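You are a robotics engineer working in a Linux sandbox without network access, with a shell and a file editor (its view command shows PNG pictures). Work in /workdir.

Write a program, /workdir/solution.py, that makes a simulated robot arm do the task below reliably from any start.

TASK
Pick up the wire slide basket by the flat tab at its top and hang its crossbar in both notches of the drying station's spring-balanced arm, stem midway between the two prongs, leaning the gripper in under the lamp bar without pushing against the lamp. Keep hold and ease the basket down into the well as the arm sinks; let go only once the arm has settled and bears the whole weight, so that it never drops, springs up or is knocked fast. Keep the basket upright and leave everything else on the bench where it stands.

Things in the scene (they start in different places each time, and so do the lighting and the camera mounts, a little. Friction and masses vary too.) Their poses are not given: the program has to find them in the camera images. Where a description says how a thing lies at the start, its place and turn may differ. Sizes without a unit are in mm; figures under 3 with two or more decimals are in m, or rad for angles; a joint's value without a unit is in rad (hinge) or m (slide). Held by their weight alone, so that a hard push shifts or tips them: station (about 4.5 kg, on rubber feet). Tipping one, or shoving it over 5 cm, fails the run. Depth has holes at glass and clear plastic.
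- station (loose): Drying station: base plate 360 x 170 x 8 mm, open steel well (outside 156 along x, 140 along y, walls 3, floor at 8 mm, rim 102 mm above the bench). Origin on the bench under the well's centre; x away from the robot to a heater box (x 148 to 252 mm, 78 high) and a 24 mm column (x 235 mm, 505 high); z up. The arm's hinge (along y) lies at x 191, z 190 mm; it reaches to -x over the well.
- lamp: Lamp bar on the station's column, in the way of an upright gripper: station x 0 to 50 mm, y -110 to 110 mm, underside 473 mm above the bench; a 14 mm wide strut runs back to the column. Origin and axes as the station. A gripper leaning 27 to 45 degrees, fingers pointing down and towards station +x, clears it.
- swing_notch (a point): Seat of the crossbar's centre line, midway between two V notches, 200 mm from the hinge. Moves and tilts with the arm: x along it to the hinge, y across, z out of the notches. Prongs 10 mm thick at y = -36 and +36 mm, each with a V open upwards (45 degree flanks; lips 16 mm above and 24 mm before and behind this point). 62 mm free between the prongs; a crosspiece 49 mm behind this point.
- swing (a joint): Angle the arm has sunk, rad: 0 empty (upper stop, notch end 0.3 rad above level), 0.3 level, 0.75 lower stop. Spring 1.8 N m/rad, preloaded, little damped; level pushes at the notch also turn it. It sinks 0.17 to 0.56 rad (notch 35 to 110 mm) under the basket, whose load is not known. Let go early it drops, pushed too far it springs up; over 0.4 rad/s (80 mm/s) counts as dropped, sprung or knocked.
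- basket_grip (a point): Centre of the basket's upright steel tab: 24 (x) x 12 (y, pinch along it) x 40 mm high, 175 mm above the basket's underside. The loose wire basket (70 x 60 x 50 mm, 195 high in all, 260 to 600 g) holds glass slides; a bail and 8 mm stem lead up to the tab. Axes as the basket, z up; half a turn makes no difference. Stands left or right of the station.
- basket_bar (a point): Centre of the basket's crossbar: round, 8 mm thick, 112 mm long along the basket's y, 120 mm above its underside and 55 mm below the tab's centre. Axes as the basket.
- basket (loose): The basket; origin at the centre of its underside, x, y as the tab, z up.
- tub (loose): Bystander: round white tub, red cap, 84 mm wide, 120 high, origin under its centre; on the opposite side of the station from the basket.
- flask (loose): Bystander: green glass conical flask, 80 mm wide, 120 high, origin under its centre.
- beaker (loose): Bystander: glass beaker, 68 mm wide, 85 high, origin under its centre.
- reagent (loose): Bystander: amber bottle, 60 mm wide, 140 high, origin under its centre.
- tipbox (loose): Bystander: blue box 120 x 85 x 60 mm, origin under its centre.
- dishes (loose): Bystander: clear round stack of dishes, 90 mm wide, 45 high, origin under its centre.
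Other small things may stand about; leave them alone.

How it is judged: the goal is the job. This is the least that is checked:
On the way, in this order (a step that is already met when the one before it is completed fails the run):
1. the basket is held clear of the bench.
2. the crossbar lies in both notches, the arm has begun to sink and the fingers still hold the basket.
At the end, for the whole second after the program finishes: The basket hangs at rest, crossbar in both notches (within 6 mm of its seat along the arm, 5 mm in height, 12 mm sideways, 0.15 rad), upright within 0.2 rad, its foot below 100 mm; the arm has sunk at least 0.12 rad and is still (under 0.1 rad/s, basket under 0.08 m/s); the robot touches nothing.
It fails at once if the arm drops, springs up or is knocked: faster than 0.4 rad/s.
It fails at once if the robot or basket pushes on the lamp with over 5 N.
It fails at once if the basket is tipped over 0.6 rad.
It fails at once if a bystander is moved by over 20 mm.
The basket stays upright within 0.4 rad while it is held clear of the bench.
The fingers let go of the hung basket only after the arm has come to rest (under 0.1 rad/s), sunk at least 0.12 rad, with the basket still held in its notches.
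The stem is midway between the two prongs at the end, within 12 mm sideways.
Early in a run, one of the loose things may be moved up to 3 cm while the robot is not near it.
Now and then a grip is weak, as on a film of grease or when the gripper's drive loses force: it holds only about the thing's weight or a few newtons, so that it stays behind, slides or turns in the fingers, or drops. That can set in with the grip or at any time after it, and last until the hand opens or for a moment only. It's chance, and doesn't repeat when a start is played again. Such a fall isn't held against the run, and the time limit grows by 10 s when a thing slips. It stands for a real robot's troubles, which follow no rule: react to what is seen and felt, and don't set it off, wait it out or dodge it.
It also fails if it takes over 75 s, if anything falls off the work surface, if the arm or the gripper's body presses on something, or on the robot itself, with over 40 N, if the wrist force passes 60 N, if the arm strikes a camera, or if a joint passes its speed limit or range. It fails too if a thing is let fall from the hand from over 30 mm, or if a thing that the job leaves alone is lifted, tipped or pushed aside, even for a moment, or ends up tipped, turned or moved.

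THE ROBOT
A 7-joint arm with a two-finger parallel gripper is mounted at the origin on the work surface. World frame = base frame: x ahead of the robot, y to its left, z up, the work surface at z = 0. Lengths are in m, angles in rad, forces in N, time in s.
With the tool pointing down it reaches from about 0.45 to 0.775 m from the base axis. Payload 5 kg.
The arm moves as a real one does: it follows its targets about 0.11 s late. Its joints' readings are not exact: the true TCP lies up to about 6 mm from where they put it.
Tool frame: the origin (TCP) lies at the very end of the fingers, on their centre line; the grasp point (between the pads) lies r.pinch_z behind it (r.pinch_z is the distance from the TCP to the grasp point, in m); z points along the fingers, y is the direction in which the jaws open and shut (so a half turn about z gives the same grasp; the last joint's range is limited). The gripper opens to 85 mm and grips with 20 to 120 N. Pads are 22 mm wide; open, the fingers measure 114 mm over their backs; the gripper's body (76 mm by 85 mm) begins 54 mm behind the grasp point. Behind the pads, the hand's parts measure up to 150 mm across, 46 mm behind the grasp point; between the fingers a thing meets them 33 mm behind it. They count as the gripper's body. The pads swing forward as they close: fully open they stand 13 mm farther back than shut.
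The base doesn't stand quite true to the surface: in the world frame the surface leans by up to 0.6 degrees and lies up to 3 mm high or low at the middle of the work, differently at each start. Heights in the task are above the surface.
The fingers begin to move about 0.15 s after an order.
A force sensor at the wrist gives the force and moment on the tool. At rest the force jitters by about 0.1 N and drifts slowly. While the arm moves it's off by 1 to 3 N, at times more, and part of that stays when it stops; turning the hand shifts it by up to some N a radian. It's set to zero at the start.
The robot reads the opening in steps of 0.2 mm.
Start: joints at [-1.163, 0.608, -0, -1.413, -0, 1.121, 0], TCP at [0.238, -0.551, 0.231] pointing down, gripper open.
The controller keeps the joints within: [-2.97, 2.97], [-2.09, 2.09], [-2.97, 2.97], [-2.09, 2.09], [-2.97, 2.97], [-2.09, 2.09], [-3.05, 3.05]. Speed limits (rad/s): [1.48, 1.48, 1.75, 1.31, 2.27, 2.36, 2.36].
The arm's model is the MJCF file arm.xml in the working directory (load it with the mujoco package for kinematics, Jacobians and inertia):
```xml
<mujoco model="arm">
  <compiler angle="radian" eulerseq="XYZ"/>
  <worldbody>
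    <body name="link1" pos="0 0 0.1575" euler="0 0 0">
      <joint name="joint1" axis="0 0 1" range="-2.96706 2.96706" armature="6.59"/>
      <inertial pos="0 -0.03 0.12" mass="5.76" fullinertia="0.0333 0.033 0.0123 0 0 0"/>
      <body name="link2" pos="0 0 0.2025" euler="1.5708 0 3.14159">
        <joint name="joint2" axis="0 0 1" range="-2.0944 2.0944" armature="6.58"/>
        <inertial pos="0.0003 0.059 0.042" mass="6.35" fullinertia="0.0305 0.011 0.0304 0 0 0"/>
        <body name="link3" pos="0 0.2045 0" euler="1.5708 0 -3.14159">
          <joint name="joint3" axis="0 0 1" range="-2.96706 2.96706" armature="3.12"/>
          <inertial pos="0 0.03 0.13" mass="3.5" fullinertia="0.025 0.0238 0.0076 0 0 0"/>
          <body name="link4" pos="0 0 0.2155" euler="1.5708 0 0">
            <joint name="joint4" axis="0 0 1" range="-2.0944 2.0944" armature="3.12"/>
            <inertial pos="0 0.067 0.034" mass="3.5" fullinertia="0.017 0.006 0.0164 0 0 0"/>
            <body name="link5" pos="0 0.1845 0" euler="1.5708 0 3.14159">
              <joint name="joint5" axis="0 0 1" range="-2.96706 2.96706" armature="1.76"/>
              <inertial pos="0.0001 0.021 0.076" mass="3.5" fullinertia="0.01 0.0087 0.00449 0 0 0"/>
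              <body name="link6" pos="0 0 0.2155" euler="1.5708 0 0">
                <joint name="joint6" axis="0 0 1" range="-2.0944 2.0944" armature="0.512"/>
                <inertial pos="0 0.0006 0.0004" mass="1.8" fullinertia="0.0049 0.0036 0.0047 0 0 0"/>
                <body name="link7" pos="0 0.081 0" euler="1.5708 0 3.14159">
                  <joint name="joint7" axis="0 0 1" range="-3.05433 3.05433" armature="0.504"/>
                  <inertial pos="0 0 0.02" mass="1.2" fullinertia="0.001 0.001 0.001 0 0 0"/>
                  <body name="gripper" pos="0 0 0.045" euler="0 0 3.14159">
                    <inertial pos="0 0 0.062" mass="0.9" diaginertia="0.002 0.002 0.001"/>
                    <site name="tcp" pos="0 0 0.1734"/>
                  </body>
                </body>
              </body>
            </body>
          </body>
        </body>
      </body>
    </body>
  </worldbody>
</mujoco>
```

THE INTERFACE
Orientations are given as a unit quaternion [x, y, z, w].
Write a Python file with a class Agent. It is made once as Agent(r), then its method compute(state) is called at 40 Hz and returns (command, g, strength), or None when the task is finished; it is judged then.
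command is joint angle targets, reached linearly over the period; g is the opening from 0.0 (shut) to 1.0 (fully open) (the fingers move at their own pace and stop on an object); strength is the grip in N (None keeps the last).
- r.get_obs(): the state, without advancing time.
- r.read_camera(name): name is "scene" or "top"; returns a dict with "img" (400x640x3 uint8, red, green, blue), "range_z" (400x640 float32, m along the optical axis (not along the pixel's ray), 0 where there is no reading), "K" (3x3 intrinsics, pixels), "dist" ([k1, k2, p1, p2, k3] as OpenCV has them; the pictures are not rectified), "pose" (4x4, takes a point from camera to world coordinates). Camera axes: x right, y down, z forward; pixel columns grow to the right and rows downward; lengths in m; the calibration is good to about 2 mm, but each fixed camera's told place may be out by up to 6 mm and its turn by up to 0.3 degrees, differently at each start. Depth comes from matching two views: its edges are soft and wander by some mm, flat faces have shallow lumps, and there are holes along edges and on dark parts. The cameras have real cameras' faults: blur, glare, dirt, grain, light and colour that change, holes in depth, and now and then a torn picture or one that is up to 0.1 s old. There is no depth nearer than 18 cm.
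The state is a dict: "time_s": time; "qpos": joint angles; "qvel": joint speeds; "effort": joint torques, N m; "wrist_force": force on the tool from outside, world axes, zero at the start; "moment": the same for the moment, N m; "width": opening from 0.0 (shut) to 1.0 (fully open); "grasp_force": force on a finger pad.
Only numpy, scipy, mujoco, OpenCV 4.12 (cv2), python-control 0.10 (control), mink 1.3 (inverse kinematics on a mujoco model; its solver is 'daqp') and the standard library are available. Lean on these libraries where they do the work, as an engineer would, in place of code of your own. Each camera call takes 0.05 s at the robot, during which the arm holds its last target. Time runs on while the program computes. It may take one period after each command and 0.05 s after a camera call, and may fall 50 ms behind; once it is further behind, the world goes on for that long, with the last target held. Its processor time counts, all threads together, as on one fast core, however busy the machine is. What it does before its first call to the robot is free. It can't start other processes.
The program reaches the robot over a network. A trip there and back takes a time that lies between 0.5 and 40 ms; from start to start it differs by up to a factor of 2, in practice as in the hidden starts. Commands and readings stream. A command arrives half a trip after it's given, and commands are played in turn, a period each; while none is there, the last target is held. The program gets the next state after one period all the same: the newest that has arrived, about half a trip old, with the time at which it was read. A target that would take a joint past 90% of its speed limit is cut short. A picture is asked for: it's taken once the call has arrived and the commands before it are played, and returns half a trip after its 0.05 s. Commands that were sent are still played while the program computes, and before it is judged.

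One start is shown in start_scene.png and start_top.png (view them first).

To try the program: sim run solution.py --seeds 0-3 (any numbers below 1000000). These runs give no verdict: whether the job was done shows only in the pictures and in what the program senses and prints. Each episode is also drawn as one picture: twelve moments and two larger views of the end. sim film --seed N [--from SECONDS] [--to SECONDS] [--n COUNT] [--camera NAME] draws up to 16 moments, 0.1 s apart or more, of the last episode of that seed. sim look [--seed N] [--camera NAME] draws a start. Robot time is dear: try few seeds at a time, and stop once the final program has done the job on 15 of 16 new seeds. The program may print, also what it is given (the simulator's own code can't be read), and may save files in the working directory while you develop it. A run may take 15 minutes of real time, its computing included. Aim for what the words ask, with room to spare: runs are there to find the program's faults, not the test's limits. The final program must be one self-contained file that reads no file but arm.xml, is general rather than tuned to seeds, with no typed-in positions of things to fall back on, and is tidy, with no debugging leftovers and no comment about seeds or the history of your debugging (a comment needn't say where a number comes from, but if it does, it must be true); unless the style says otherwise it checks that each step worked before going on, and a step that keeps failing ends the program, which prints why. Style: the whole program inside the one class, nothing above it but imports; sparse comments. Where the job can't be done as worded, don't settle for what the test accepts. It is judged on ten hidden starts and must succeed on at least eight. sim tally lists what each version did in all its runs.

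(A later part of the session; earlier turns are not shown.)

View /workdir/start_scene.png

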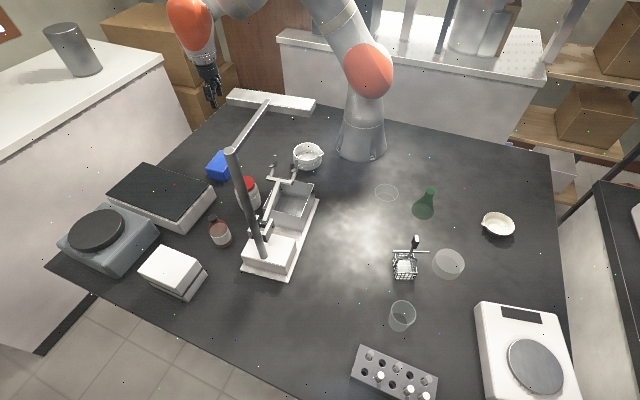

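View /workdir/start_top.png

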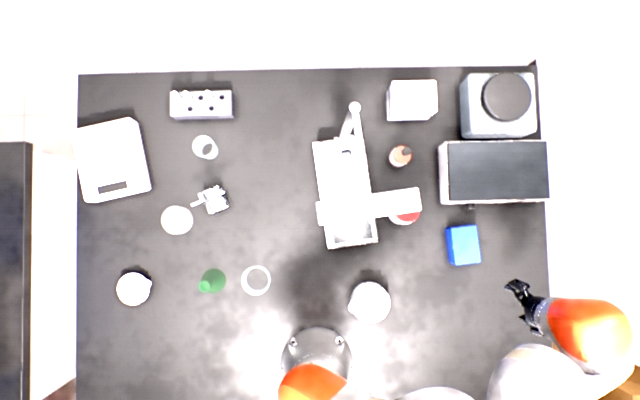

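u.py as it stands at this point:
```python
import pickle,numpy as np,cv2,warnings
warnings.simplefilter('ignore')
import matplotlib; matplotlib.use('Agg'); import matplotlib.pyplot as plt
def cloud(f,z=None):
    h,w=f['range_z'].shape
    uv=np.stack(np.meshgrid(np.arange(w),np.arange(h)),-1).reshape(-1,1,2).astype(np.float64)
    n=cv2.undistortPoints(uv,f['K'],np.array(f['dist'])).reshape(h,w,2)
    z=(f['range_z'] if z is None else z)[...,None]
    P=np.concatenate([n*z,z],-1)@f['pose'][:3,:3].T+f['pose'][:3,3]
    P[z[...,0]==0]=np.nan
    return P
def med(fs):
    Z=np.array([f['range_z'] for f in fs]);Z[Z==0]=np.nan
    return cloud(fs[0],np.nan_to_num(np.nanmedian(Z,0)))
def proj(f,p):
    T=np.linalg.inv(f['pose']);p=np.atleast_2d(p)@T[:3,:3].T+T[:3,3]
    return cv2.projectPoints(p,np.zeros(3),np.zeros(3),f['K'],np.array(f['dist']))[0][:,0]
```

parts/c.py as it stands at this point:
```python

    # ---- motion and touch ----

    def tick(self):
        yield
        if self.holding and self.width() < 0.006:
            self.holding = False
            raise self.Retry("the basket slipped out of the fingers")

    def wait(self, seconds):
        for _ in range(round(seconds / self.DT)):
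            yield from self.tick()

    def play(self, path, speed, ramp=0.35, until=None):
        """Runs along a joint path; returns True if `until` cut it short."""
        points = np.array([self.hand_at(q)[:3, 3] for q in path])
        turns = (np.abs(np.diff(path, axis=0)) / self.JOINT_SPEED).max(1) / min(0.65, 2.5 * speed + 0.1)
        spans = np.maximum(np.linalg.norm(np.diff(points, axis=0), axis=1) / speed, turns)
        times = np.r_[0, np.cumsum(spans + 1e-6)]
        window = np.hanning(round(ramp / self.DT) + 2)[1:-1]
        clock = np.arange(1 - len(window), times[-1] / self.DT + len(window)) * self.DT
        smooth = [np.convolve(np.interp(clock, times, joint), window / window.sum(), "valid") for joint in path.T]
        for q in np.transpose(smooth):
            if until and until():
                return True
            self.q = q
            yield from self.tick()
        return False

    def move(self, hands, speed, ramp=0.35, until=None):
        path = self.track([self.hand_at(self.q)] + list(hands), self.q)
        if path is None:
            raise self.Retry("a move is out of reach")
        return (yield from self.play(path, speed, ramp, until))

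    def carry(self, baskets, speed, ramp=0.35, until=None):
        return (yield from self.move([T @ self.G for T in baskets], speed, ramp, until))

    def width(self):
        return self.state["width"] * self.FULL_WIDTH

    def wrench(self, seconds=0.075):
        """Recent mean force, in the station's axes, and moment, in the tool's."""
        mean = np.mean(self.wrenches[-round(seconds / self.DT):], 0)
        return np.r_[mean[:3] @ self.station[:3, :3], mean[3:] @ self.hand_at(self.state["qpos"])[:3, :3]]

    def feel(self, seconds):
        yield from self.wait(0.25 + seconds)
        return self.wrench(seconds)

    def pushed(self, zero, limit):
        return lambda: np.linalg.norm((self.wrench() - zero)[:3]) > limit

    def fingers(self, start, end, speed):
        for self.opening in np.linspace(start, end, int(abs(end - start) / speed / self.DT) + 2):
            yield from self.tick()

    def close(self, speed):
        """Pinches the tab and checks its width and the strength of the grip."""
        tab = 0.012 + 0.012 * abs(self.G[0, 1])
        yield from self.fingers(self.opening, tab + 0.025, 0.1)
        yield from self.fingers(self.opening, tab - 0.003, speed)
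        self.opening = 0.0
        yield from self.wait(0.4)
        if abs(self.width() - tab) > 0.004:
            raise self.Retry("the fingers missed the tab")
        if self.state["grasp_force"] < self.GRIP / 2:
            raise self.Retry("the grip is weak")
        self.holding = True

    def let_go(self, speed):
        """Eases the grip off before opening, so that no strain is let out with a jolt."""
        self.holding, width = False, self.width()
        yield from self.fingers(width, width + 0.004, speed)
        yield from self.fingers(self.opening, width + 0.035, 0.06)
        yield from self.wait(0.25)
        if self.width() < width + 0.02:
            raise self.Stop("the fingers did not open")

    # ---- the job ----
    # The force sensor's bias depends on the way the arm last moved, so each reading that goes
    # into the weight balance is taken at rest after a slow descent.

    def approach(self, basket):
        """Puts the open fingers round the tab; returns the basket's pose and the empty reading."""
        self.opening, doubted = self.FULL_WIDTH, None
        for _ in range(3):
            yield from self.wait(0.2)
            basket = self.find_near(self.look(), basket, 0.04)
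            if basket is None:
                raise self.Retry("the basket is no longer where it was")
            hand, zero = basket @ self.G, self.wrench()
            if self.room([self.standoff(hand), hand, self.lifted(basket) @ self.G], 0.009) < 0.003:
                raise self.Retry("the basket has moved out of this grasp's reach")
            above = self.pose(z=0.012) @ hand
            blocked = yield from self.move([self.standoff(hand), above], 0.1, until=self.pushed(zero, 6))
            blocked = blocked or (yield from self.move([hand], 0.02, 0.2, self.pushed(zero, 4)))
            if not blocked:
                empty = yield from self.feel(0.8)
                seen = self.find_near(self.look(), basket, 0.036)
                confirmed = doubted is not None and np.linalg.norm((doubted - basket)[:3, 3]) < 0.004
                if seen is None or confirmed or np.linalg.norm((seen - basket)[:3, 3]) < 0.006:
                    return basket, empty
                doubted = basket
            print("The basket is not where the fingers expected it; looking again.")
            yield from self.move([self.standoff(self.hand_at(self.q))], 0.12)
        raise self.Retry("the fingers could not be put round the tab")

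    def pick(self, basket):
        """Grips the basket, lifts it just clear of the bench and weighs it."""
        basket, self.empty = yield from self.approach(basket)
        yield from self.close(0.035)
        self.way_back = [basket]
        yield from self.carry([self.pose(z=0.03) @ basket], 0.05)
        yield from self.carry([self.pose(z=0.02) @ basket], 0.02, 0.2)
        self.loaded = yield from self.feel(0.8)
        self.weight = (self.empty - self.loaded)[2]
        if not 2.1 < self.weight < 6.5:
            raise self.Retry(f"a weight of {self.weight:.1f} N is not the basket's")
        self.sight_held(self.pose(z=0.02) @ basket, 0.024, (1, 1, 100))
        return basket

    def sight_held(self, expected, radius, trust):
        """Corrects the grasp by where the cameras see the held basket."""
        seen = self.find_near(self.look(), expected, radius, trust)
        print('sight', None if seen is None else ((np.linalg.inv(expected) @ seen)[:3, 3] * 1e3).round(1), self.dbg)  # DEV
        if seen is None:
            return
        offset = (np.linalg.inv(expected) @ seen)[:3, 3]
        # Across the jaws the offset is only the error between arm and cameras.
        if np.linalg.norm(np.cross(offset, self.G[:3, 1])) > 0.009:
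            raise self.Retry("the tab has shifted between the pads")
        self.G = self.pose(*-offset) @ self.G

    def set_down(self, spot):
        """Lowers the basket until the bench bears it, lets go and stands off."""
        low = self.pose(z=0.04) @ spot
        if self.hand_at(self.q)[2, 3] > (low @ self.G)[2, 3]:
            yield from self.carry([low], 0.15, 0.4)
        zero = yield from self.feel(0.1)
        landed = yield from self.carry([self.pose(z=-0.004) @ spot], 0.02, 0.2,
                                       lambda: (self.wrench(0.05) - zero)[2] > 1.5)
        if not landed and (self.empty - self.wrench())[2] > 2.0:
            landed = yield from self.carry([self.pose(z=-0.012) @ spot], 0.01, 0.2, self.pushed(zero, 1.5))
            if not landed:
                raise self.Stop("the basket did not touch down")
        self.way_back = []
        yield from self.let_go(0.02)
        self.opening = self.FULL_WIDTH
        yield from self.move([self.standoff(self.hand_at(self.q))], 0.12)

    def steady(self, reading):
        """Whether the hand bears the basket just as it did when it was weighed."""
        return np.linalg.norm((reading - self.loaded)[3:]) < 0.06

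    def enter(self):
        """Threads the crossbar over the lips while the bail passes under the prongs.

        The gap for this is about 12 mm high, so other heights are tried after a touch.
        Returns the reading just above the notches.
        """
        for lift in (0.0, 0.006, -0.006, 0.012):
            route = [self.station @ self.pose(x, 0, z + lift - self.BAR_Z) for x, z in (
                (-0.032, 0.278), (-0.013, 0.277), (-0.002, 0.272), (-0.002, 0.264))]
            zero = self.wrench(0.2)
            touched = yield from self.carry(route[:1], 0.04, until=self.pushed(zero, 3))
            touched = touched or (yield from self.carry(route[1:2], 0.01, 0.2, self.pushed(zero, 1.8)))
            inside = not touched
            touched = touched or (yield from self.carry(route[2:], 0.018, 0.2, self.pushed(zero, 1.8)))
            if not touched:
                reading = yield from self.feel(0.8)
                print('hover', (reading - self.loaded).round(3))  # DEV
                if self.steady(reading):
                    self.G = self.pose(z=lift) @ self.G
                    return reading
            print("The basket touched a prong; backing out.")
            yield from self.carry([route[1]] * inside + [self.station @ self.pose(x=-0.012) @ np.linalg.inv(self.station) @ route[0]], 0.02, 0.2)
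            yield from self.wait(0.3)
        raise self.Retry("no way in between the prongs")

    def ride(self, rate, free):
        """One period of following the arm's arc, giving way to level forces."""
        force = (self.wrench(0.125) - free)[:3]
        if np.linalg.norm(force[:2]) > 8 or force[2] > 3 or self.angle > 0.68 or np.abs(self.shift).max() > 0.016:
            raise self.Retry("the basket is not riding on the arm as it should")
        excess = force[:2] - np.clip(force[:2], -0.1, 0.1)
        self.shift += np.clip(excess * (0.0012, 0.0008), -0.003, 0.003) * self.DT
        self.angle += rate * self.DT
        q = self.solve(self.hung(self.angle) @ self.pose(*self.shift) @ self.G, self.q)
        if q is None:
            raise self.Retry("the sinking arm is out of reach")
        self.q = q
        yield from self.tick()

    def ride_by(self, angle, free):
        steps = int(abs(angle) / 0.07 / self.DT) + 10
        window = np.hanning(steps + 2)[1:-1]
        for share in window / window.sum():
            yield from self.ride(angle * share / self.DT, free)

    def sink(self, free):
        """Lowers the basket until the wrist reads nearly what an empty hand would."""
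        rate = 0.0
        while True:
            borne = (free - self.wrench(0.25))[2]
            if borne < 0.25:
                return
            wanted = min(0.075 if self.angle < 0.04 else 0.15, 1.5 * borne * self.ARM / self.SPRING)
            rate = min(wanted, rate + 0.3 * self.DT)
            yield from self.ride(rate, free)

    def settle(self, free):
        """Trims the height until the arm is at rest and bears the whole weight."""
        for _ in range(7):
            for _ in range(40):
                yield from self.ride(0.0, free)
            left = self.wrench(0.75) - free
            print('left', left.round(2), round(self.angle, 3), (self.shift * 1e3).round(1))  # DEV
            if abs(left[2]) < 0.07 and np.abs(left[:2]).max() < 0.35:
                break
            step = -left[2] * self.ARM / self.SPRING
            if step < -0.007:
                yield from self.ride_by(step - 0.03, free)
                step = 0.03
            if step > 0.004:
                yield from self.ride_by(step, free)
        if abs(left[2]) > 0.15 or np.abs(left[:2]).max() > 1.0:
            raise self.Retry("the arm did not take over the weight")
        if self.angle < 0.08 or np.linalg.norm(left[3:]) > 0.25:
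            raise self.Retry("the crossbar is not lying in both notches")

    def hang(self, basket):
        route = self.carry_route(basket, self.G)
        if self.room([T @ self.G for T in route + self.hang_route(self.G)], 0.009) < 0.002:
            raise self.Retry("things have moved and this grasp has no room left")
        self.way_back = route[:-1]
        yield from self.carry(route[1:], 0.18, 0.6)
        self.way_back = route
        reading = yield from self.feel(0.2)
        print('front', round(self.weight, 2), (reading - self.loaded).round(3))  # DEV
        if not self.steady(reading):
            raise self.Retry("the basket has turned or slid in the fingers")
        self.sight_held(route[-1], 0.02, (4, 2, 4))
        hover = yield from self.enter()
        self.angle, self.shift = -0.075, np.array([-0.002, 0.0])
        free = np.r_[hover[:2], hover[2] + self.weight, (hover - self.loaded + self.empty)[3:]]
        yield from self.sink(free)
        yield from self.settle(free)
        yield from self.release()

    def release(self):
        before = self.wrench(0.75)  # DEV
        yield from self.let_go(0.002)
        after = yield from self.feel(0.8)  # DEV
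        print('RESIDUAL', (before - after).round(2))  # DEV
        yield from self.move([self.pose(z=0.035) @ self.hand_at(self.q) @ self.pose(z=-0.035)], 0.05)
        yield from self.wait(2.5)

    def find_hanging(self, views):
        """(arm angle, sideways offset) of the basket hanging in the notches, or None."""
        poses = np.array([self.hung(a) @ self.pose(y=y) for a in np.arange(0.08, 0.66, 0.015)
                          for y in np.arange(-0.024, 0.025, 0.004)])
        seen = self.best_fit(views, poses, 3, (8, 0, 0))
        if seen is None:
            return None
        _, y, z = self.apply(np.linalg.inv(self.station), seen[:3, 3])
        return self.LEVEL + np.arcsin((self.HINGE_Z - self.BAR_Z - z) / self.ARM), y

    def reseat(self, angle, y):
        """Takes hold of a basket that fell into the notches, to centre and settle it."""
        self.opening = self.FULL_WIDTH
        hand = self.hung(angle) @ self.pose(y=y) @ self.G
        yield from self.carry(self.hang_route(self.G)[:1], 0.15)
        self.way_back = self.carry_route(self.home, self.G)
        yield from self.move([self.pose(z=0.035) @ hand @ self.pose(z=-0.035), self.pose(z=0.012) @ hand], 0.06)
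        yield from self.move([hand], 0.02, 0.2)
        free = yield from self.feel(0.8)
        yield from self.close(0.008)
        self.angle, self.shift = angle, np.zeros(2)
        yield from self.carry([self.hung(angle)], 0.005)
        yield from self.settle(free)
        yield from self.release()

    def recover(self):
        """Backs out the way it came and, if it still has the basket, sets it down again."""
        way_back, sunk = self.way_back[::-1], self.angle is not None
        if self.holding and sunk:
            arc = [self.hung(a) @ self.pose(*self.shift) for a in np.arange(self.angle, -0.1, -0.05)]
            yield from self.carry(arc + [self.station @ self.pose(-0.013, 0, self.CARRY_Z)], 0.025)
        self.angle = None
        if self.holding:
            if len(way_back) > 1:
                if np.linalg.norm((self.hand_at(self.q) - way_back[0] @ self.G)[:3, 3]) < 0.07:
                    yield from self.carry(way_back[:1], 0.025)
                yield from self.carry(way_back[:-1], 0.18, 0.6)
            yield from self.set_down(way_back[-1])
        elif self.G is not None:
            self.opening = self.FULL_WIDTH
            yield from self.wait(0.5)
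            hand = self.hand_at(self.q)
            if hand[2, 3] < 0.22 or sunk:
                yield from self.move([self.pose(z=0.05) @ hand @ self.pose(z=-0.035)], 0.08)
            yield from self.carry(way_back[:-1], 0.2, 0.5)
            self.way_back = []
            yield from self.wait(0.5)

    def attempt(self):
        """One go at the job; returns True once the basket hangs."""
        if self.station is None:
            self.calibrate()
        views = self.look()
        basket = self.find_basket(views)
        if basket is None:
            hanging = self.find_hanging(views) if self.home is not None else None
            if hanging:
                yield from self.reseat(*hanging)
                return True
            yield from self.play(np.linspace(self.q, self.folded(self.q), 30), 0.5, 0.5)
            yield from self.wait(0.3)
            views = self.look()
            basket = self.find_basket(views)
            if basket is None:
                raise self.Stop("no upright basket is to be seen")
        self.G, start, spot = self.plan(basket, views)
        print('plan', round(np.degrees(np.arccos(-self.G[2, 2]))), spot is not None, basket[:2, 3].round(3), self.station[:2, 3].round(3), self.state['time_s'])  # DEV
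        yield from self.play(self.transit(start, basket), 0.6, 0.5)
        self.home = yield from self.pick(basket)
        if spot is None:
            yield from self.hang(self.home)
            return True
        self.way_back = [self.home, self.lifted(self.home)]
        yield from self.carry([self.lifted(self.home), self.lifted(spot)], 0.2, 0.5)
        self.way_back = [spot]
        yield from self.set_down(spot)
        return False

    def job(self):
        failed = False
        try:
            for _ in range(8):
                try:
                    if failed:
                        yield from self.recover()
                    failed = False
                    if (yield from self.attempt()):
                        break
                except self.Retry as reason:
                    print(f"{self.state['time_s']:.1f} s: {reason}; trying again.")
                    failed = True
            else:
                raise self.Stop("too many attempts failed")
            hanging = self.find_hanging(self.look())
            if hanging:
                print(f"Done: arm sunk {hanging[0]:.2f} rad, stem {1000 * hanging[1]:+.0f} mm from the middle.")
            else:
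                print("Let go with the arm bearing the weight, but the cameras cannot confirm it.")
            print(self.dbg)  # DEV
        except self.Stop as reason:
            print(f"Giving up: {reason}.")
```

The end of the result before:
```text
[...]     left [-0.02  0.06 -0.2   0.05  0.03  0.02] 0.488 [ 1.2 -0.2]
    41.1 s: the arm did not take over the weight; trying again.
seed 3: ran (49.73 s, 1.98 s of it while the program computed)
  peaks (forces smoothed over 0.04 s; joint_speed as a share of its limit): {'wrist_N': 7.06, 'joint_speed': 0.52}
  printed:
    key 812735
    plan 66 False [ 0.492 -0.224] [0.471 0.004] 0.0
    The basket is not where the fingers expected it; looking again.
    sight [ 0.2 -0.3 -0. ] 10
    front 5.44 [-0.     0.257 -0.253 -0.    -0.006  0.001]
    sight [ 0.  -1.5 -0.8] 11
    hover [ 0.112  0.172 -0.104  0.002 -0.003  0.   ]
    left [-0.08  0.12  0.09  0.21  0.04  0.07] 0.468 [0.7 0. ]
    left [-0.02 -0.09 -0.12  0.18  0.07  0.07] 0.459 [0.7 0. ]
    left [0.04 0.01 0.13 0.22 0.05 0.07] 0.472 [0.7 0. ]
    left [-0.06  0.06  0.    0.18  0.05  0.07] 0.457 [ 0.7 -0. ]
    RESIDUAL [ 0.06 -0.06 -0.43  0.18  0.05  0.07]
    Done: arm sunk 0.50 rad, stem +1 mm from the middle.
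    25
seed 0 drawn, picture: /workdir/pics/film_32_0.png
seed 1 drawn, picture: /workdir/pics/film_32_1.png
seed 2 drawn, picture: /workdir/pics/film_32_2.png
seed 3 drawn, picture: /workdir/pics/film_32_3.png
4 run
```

```bash
cd /workdir; cat > pl2.py <<'E'
from u import *
import sys
from scipy.ndimage import uniform_filter1d as U
fig,ax=plt.subplots(2*len(sys.argv[1:]),1,figsize=(22,16))
for i,k in enumerate(sys.argv[1:]):
    L=pickle.load(open(f'data/log{k}.pkl','rb'))
    g=lambda k:np.array([l[k] for l in L]);t=g('time_s');S=L[-1]['station'];F=g('wrist_force')@S[:3,:3];z=g('hand')[:,2,3]
    M=np.einsum('ni,nij->nj',g('moment'),g('hand')[:,:3,:3])
    tag=g('tag');s=np.array(['ride' in x for x in tag]);hold=g('grasp_force')>30
    j=np.where(s)[0];zc=z[j[-1]]
    f=F[:,2].copy();f0=np.median(f[j[-1]+100:j[-1]+130]);W=np.median(f[j[0]-30:j[0]]);m=M[:,1].copy()
    m0=np.median(m[j[-1]+100:j[-1]+130]);mw=np.median(m[j[0]-30:j[0]])
    fm=(m-m0)/(mw-m0)*(W-f0)
    f-=f0
    for x in (f,fm):
        c=hold&(np.arange(len(t))<j[0]+20);x[c]-=W-f0
        c=hold&(np.arange(len(t))>=j[0]+20);x[c]+=45.5*(z[c]-zc)
    A=ax[2*i];A.plot(t,U(f,6),t,U(fm,6));A.set_ylim(-1,1);A.grid();p=None
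    for l in L:
        if l['tag']!=p: p=l['tag'];A.axvline(l['time_s'],c='k',lw=.3);A.text(l['time_s'],-1,p[-16:],rotation=90,size=7)
    ax[2*i+1].plot(t,np.gradient(z,t));ax[2*i+1].set_ylim(-.04,.04);ax[2*i+1].sharex(A);A.set_xlim(4,t[-1])
plt.tight_layout();plt.savefig('a.png',dpi=85)
E
python pl2.py 812735 829671 464311
```

View /workdir/a.png

View /workdir/pics/film_32_2.png

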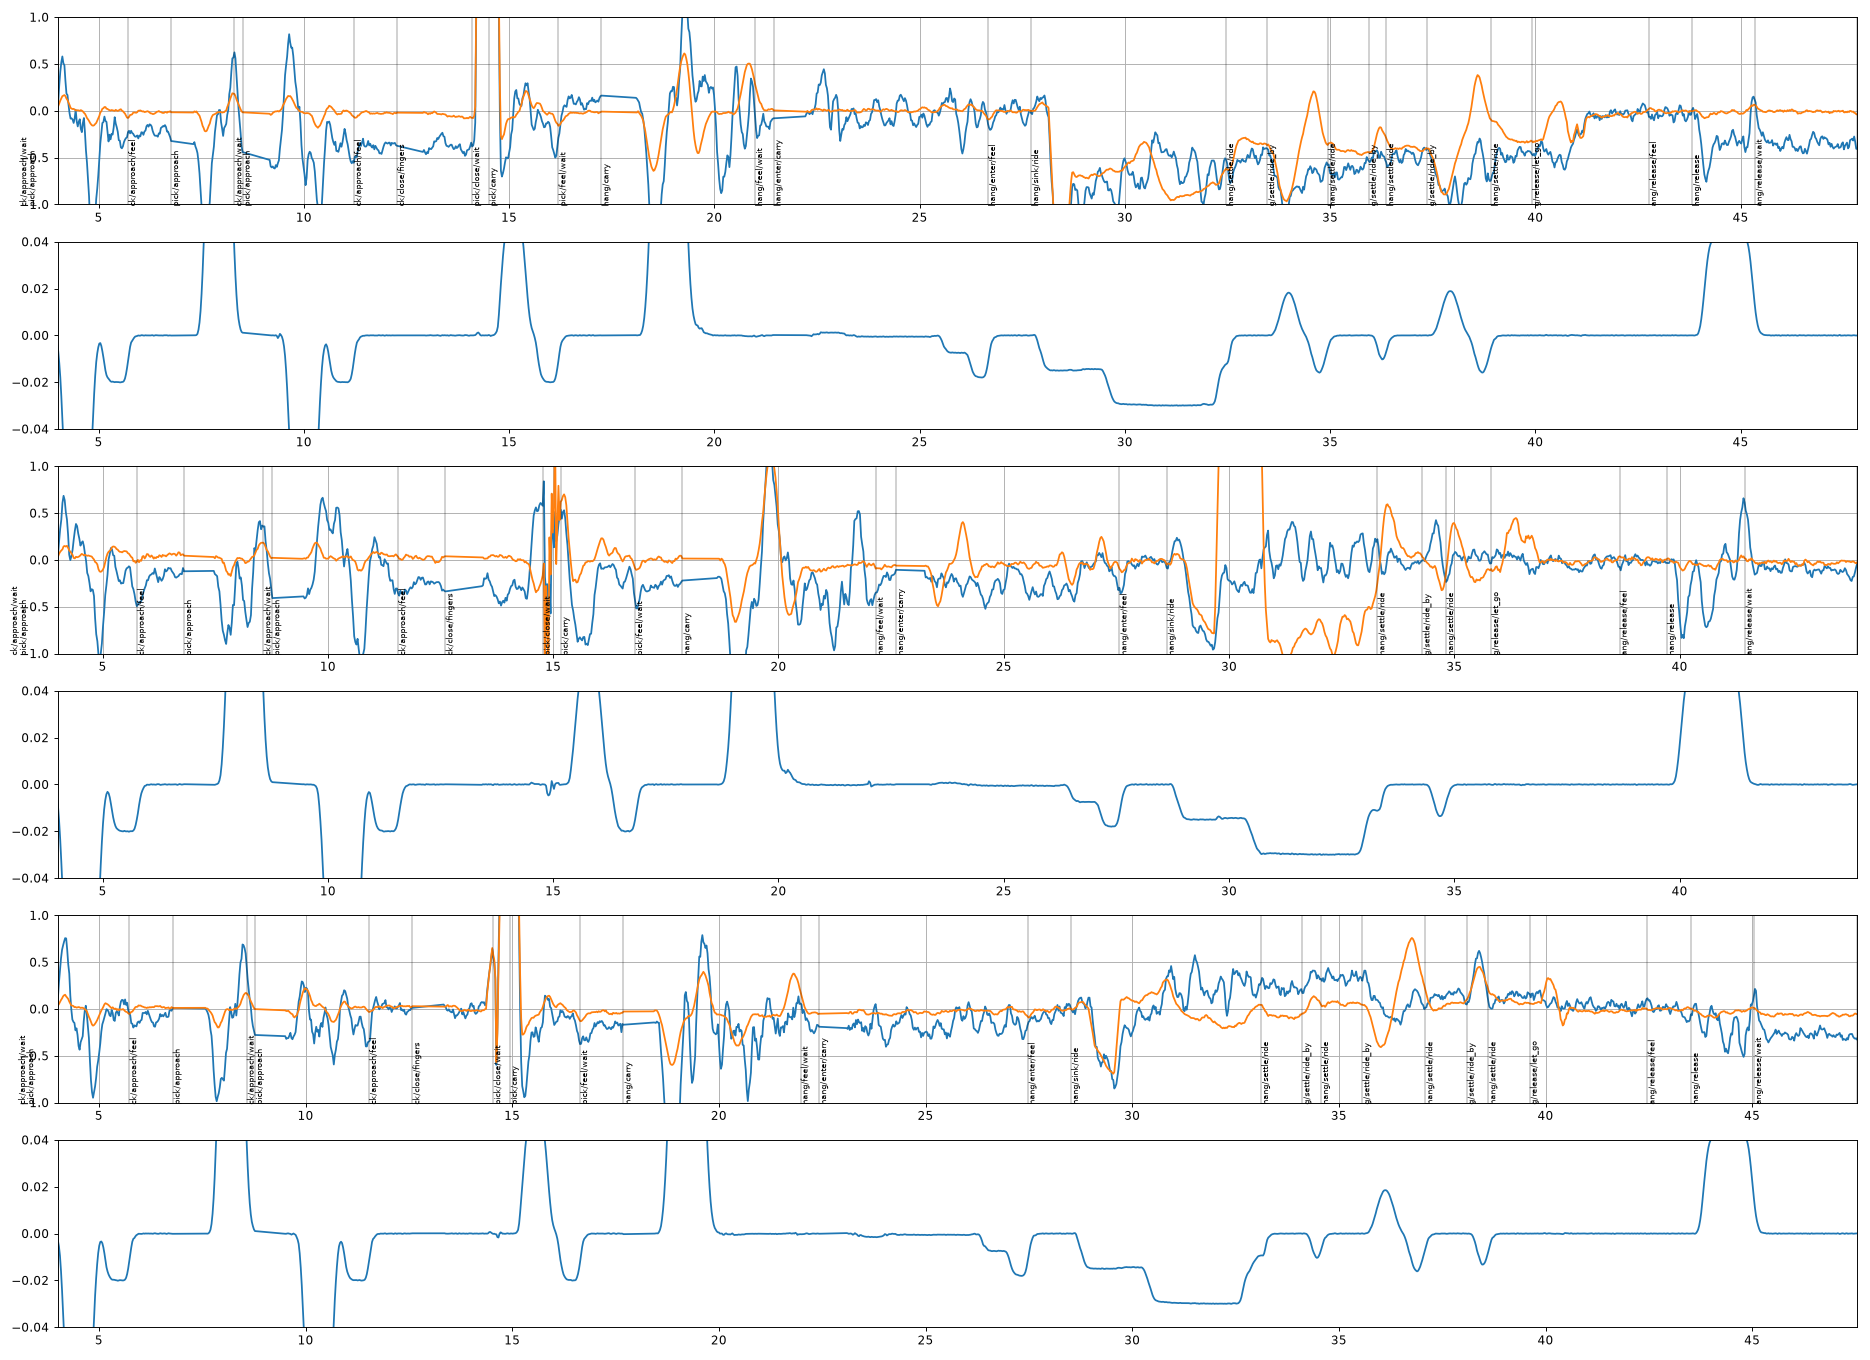

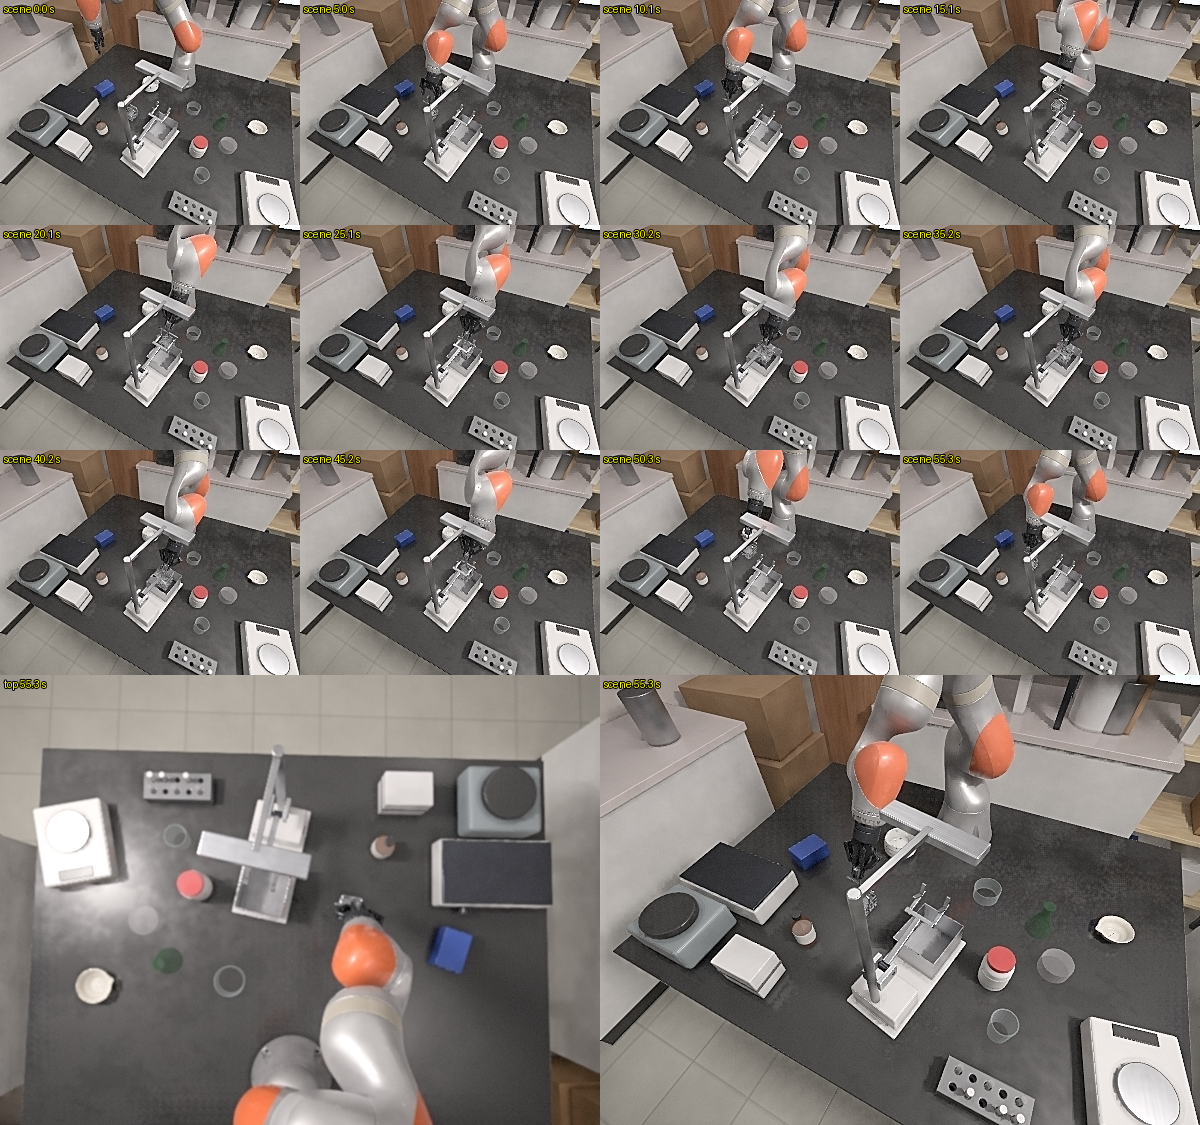

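```bash
cd /workdir; cat > parts/exp4.py <<'E'

    def job(self):
        h=self.hand_at(self.q); z=0
        for sp,d in ((0.003,0.002),(0.008,0.005),(0.02,0.01),(0.05,0.03)):
            out=[]
            for i in range(10):
                z=d-z if i else d
                self.tag=str(sp)
                yield from self.move([self.pose(z=z)@h],sp,0.2)
                self.tag='rest'
                yield from self.wait(0.65); out.append(np.mean(self.wrenches[-16:],0))
            print(sp,np.array(out)[:,2].round(2),np.std(out,0).round(3))
        print([l['grasp_force'] for l in self.log[-10:]])
E
cat parts/{a,b,c,exp4,log}.py > exp.py; sim run exp.py --seeds 3
python - <<'E'
s=open('/workdir/parts/c.py').read()
s+='''
    def settle(self, free):
        yield from self.ride_by(0.07 if self.key=='812735' else -0.07, free)
        for _ in range(50):
            yield from self.ride(0.0, free)
        print('left',(self.wrench(.75)-free).round(2))

    def release(self):
        before = self.wrench(0.75)
        self.holding=False
        self.opening=self.width()
        for _ in range(260):
            N=self.state['grasp_force']
            self.opening+=(N/38e3/0.6+3e-6)*self.DT
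            yield
        yield from self.let_go(0.002)
        after = yield from self.feel(0.8)
        print('RESIDUAL', (before - after).round(2))
        fr=[]
        for i in range(40):
            f=self.r.read_camera('scene'); fr.append((self.r.get_obs()['time_s'],f['img']))
        import pickle; pickle.dump((fr,self.cams['scene'],self.station,self.hung(self.angle)),open('/workdir/data/fr%s.pkl'%self.key,'wb'))
'''
open('/workdir/parts/c2.py','w').write(s)
E
cat parts/{a,b,c2,log}.py > dev.py; cp data/log812735.pkl data/logsens.pkl; sim run dev.py --seeds 2,3
cat > pl3.py <<'E'
from u import *
import sys
from scipy.ndimage import uniform_filter1d as U
ks=sys.argv[1:]
fig,ax=plt.subplots(3,len(ks),figsize=(20,12),squeeze=False)
for i,k in enumerate(ks):
    L=pickle.load(open(f'data/log{k}.pkl','rb'));L=[l for l in L if 'release' in l['tag']]
    g=lambda k:np.array([l[k] for l in L]);t=g('time_s');F=g('wrist_force')@L[-1]['station'][:3,:3]
    ax[0,i].plot(t,U(F-F[-20:].mean(0),6,axis=0));ax[0,i].set_ylim(-1.2,1.2);ax[1,i].semilogy(t,g('grasp_force')+1e-2,'.-');ax[2,i].plot(t,g('open')*1e3,t,g('width')*85);w=L[0]['width']*85;ax[2,i].set_ylim(w-1,w+5)
    for a in ax[:,i]:a.grid()
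plt.tight_layout();plt.savefig('a.png',dpi=85)
E
python pl3.py 29336 812735
```

View /workdir/a.png

```text
seed 3: ran (59.57 s)
  peaks (forces smoothed over 0.04 s; joint_speed as a share of its limit): {'wrist_N': 0.61, 'joint_speed': 0.05}
  printed:
    key 812735
    0.003 [-0.26 -0.34 -0.33 -0.25 -0.21 -0.34 -0.21 -0.3  -0.39 -0.3 ] [0.063 0.072 0.056 0.002 0.001 0.001]
    0.008 [-0.26 -0.09 -0.22 -0.2  -0.27 -0.19 -0.32 -0.13 -0.22  0.03] [0.066 0.105 0.096 0.002 0.002 0.002]
    0.02 [-0.14 -0.08 -0.35 -0.01 -0.22 -0.01 -0.17 -0.05 -0.14  0.02] [0.101 0.056 0.108 0.002 0.001 0.001]
    0.05 [-0.21  0.07 -0.22  0.13 -0.17  0.11 -0.14  0.11 -0.32  0.22] [0.069 0.066 0.178 0.002 0.002 0.002]
    [0.0, 0.0, 0.0, 0.0, 0.0, 0.0, 0.0, 0.0, 0.0, 0.0]
seed 3 drawn, picture: /workdir/pics/film_33_3.png
1 run
seed 2: ran (44.92 s, 0.95 s of it while the program computed)
  peaks (forces smoothed over 0.04 s; joint_speed as a share of its limit): {'wrist_N': 6.77, 'joint_speed': 0.61}
  printed:
    key 29336
    plan 26 False [ 0.509 -0.165] [0.558 0.067] 0.0
    sight None 2
    front 5.55 [-0.094  0.087  0.159  0.003  0.001  0.003]
    sight [ 0.9 -0.3  0.2] 12
    hover [-0.065  0.145  0.015  0.003  0.005  0.004]
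    left [-0.05  0.15 -0.98  0.08 -0.09 -0.03]
    RESIDUAL [-0.11  0.25 -0.55  0.08 -0.08 -0.03]
    Done: arm sunk 0.48 rad, stem +2 mm from the middle.
    10
seed 3: ran (49.98 s, 1.52 s of it while the program computed)
  peaks (forces smoothed over 0.04 s; joint_speed as a share of its limit): {'wrist_N': 7.06, 'joint_speed': 0.52}
  printed:
    key 812735
    plan 66 False [ 0.493 -0.224] [0.471 0.004] 0.0
    The basket is not where the fingers expected it; looking again.
    sight [ 0.1  0.8 -0. ] 8
    front 5.55 [ 0.055  0.241 -0.302  0.002 -0.004  0.001]
    sight [-0.3 -2.3 -0.6] 13
    hover [ 0.05   0.433 -0.081  0.001 -0.006  0.001]
    left [-0.04 -0.06  0.78  0.22 -0.16  0.09]
    RESIDUAL [ 0.03  0.11  0.46  0.22 -0.16  0.09]
    Done: arm sunk 0.50 rad, stem +11 mm from the middle.
    8
seed 2 drawn, picture: /workdir/pics/film_35_2.png
seed 3 drawn, picture: /workdir/pics/film_35_3.png
2 run
```

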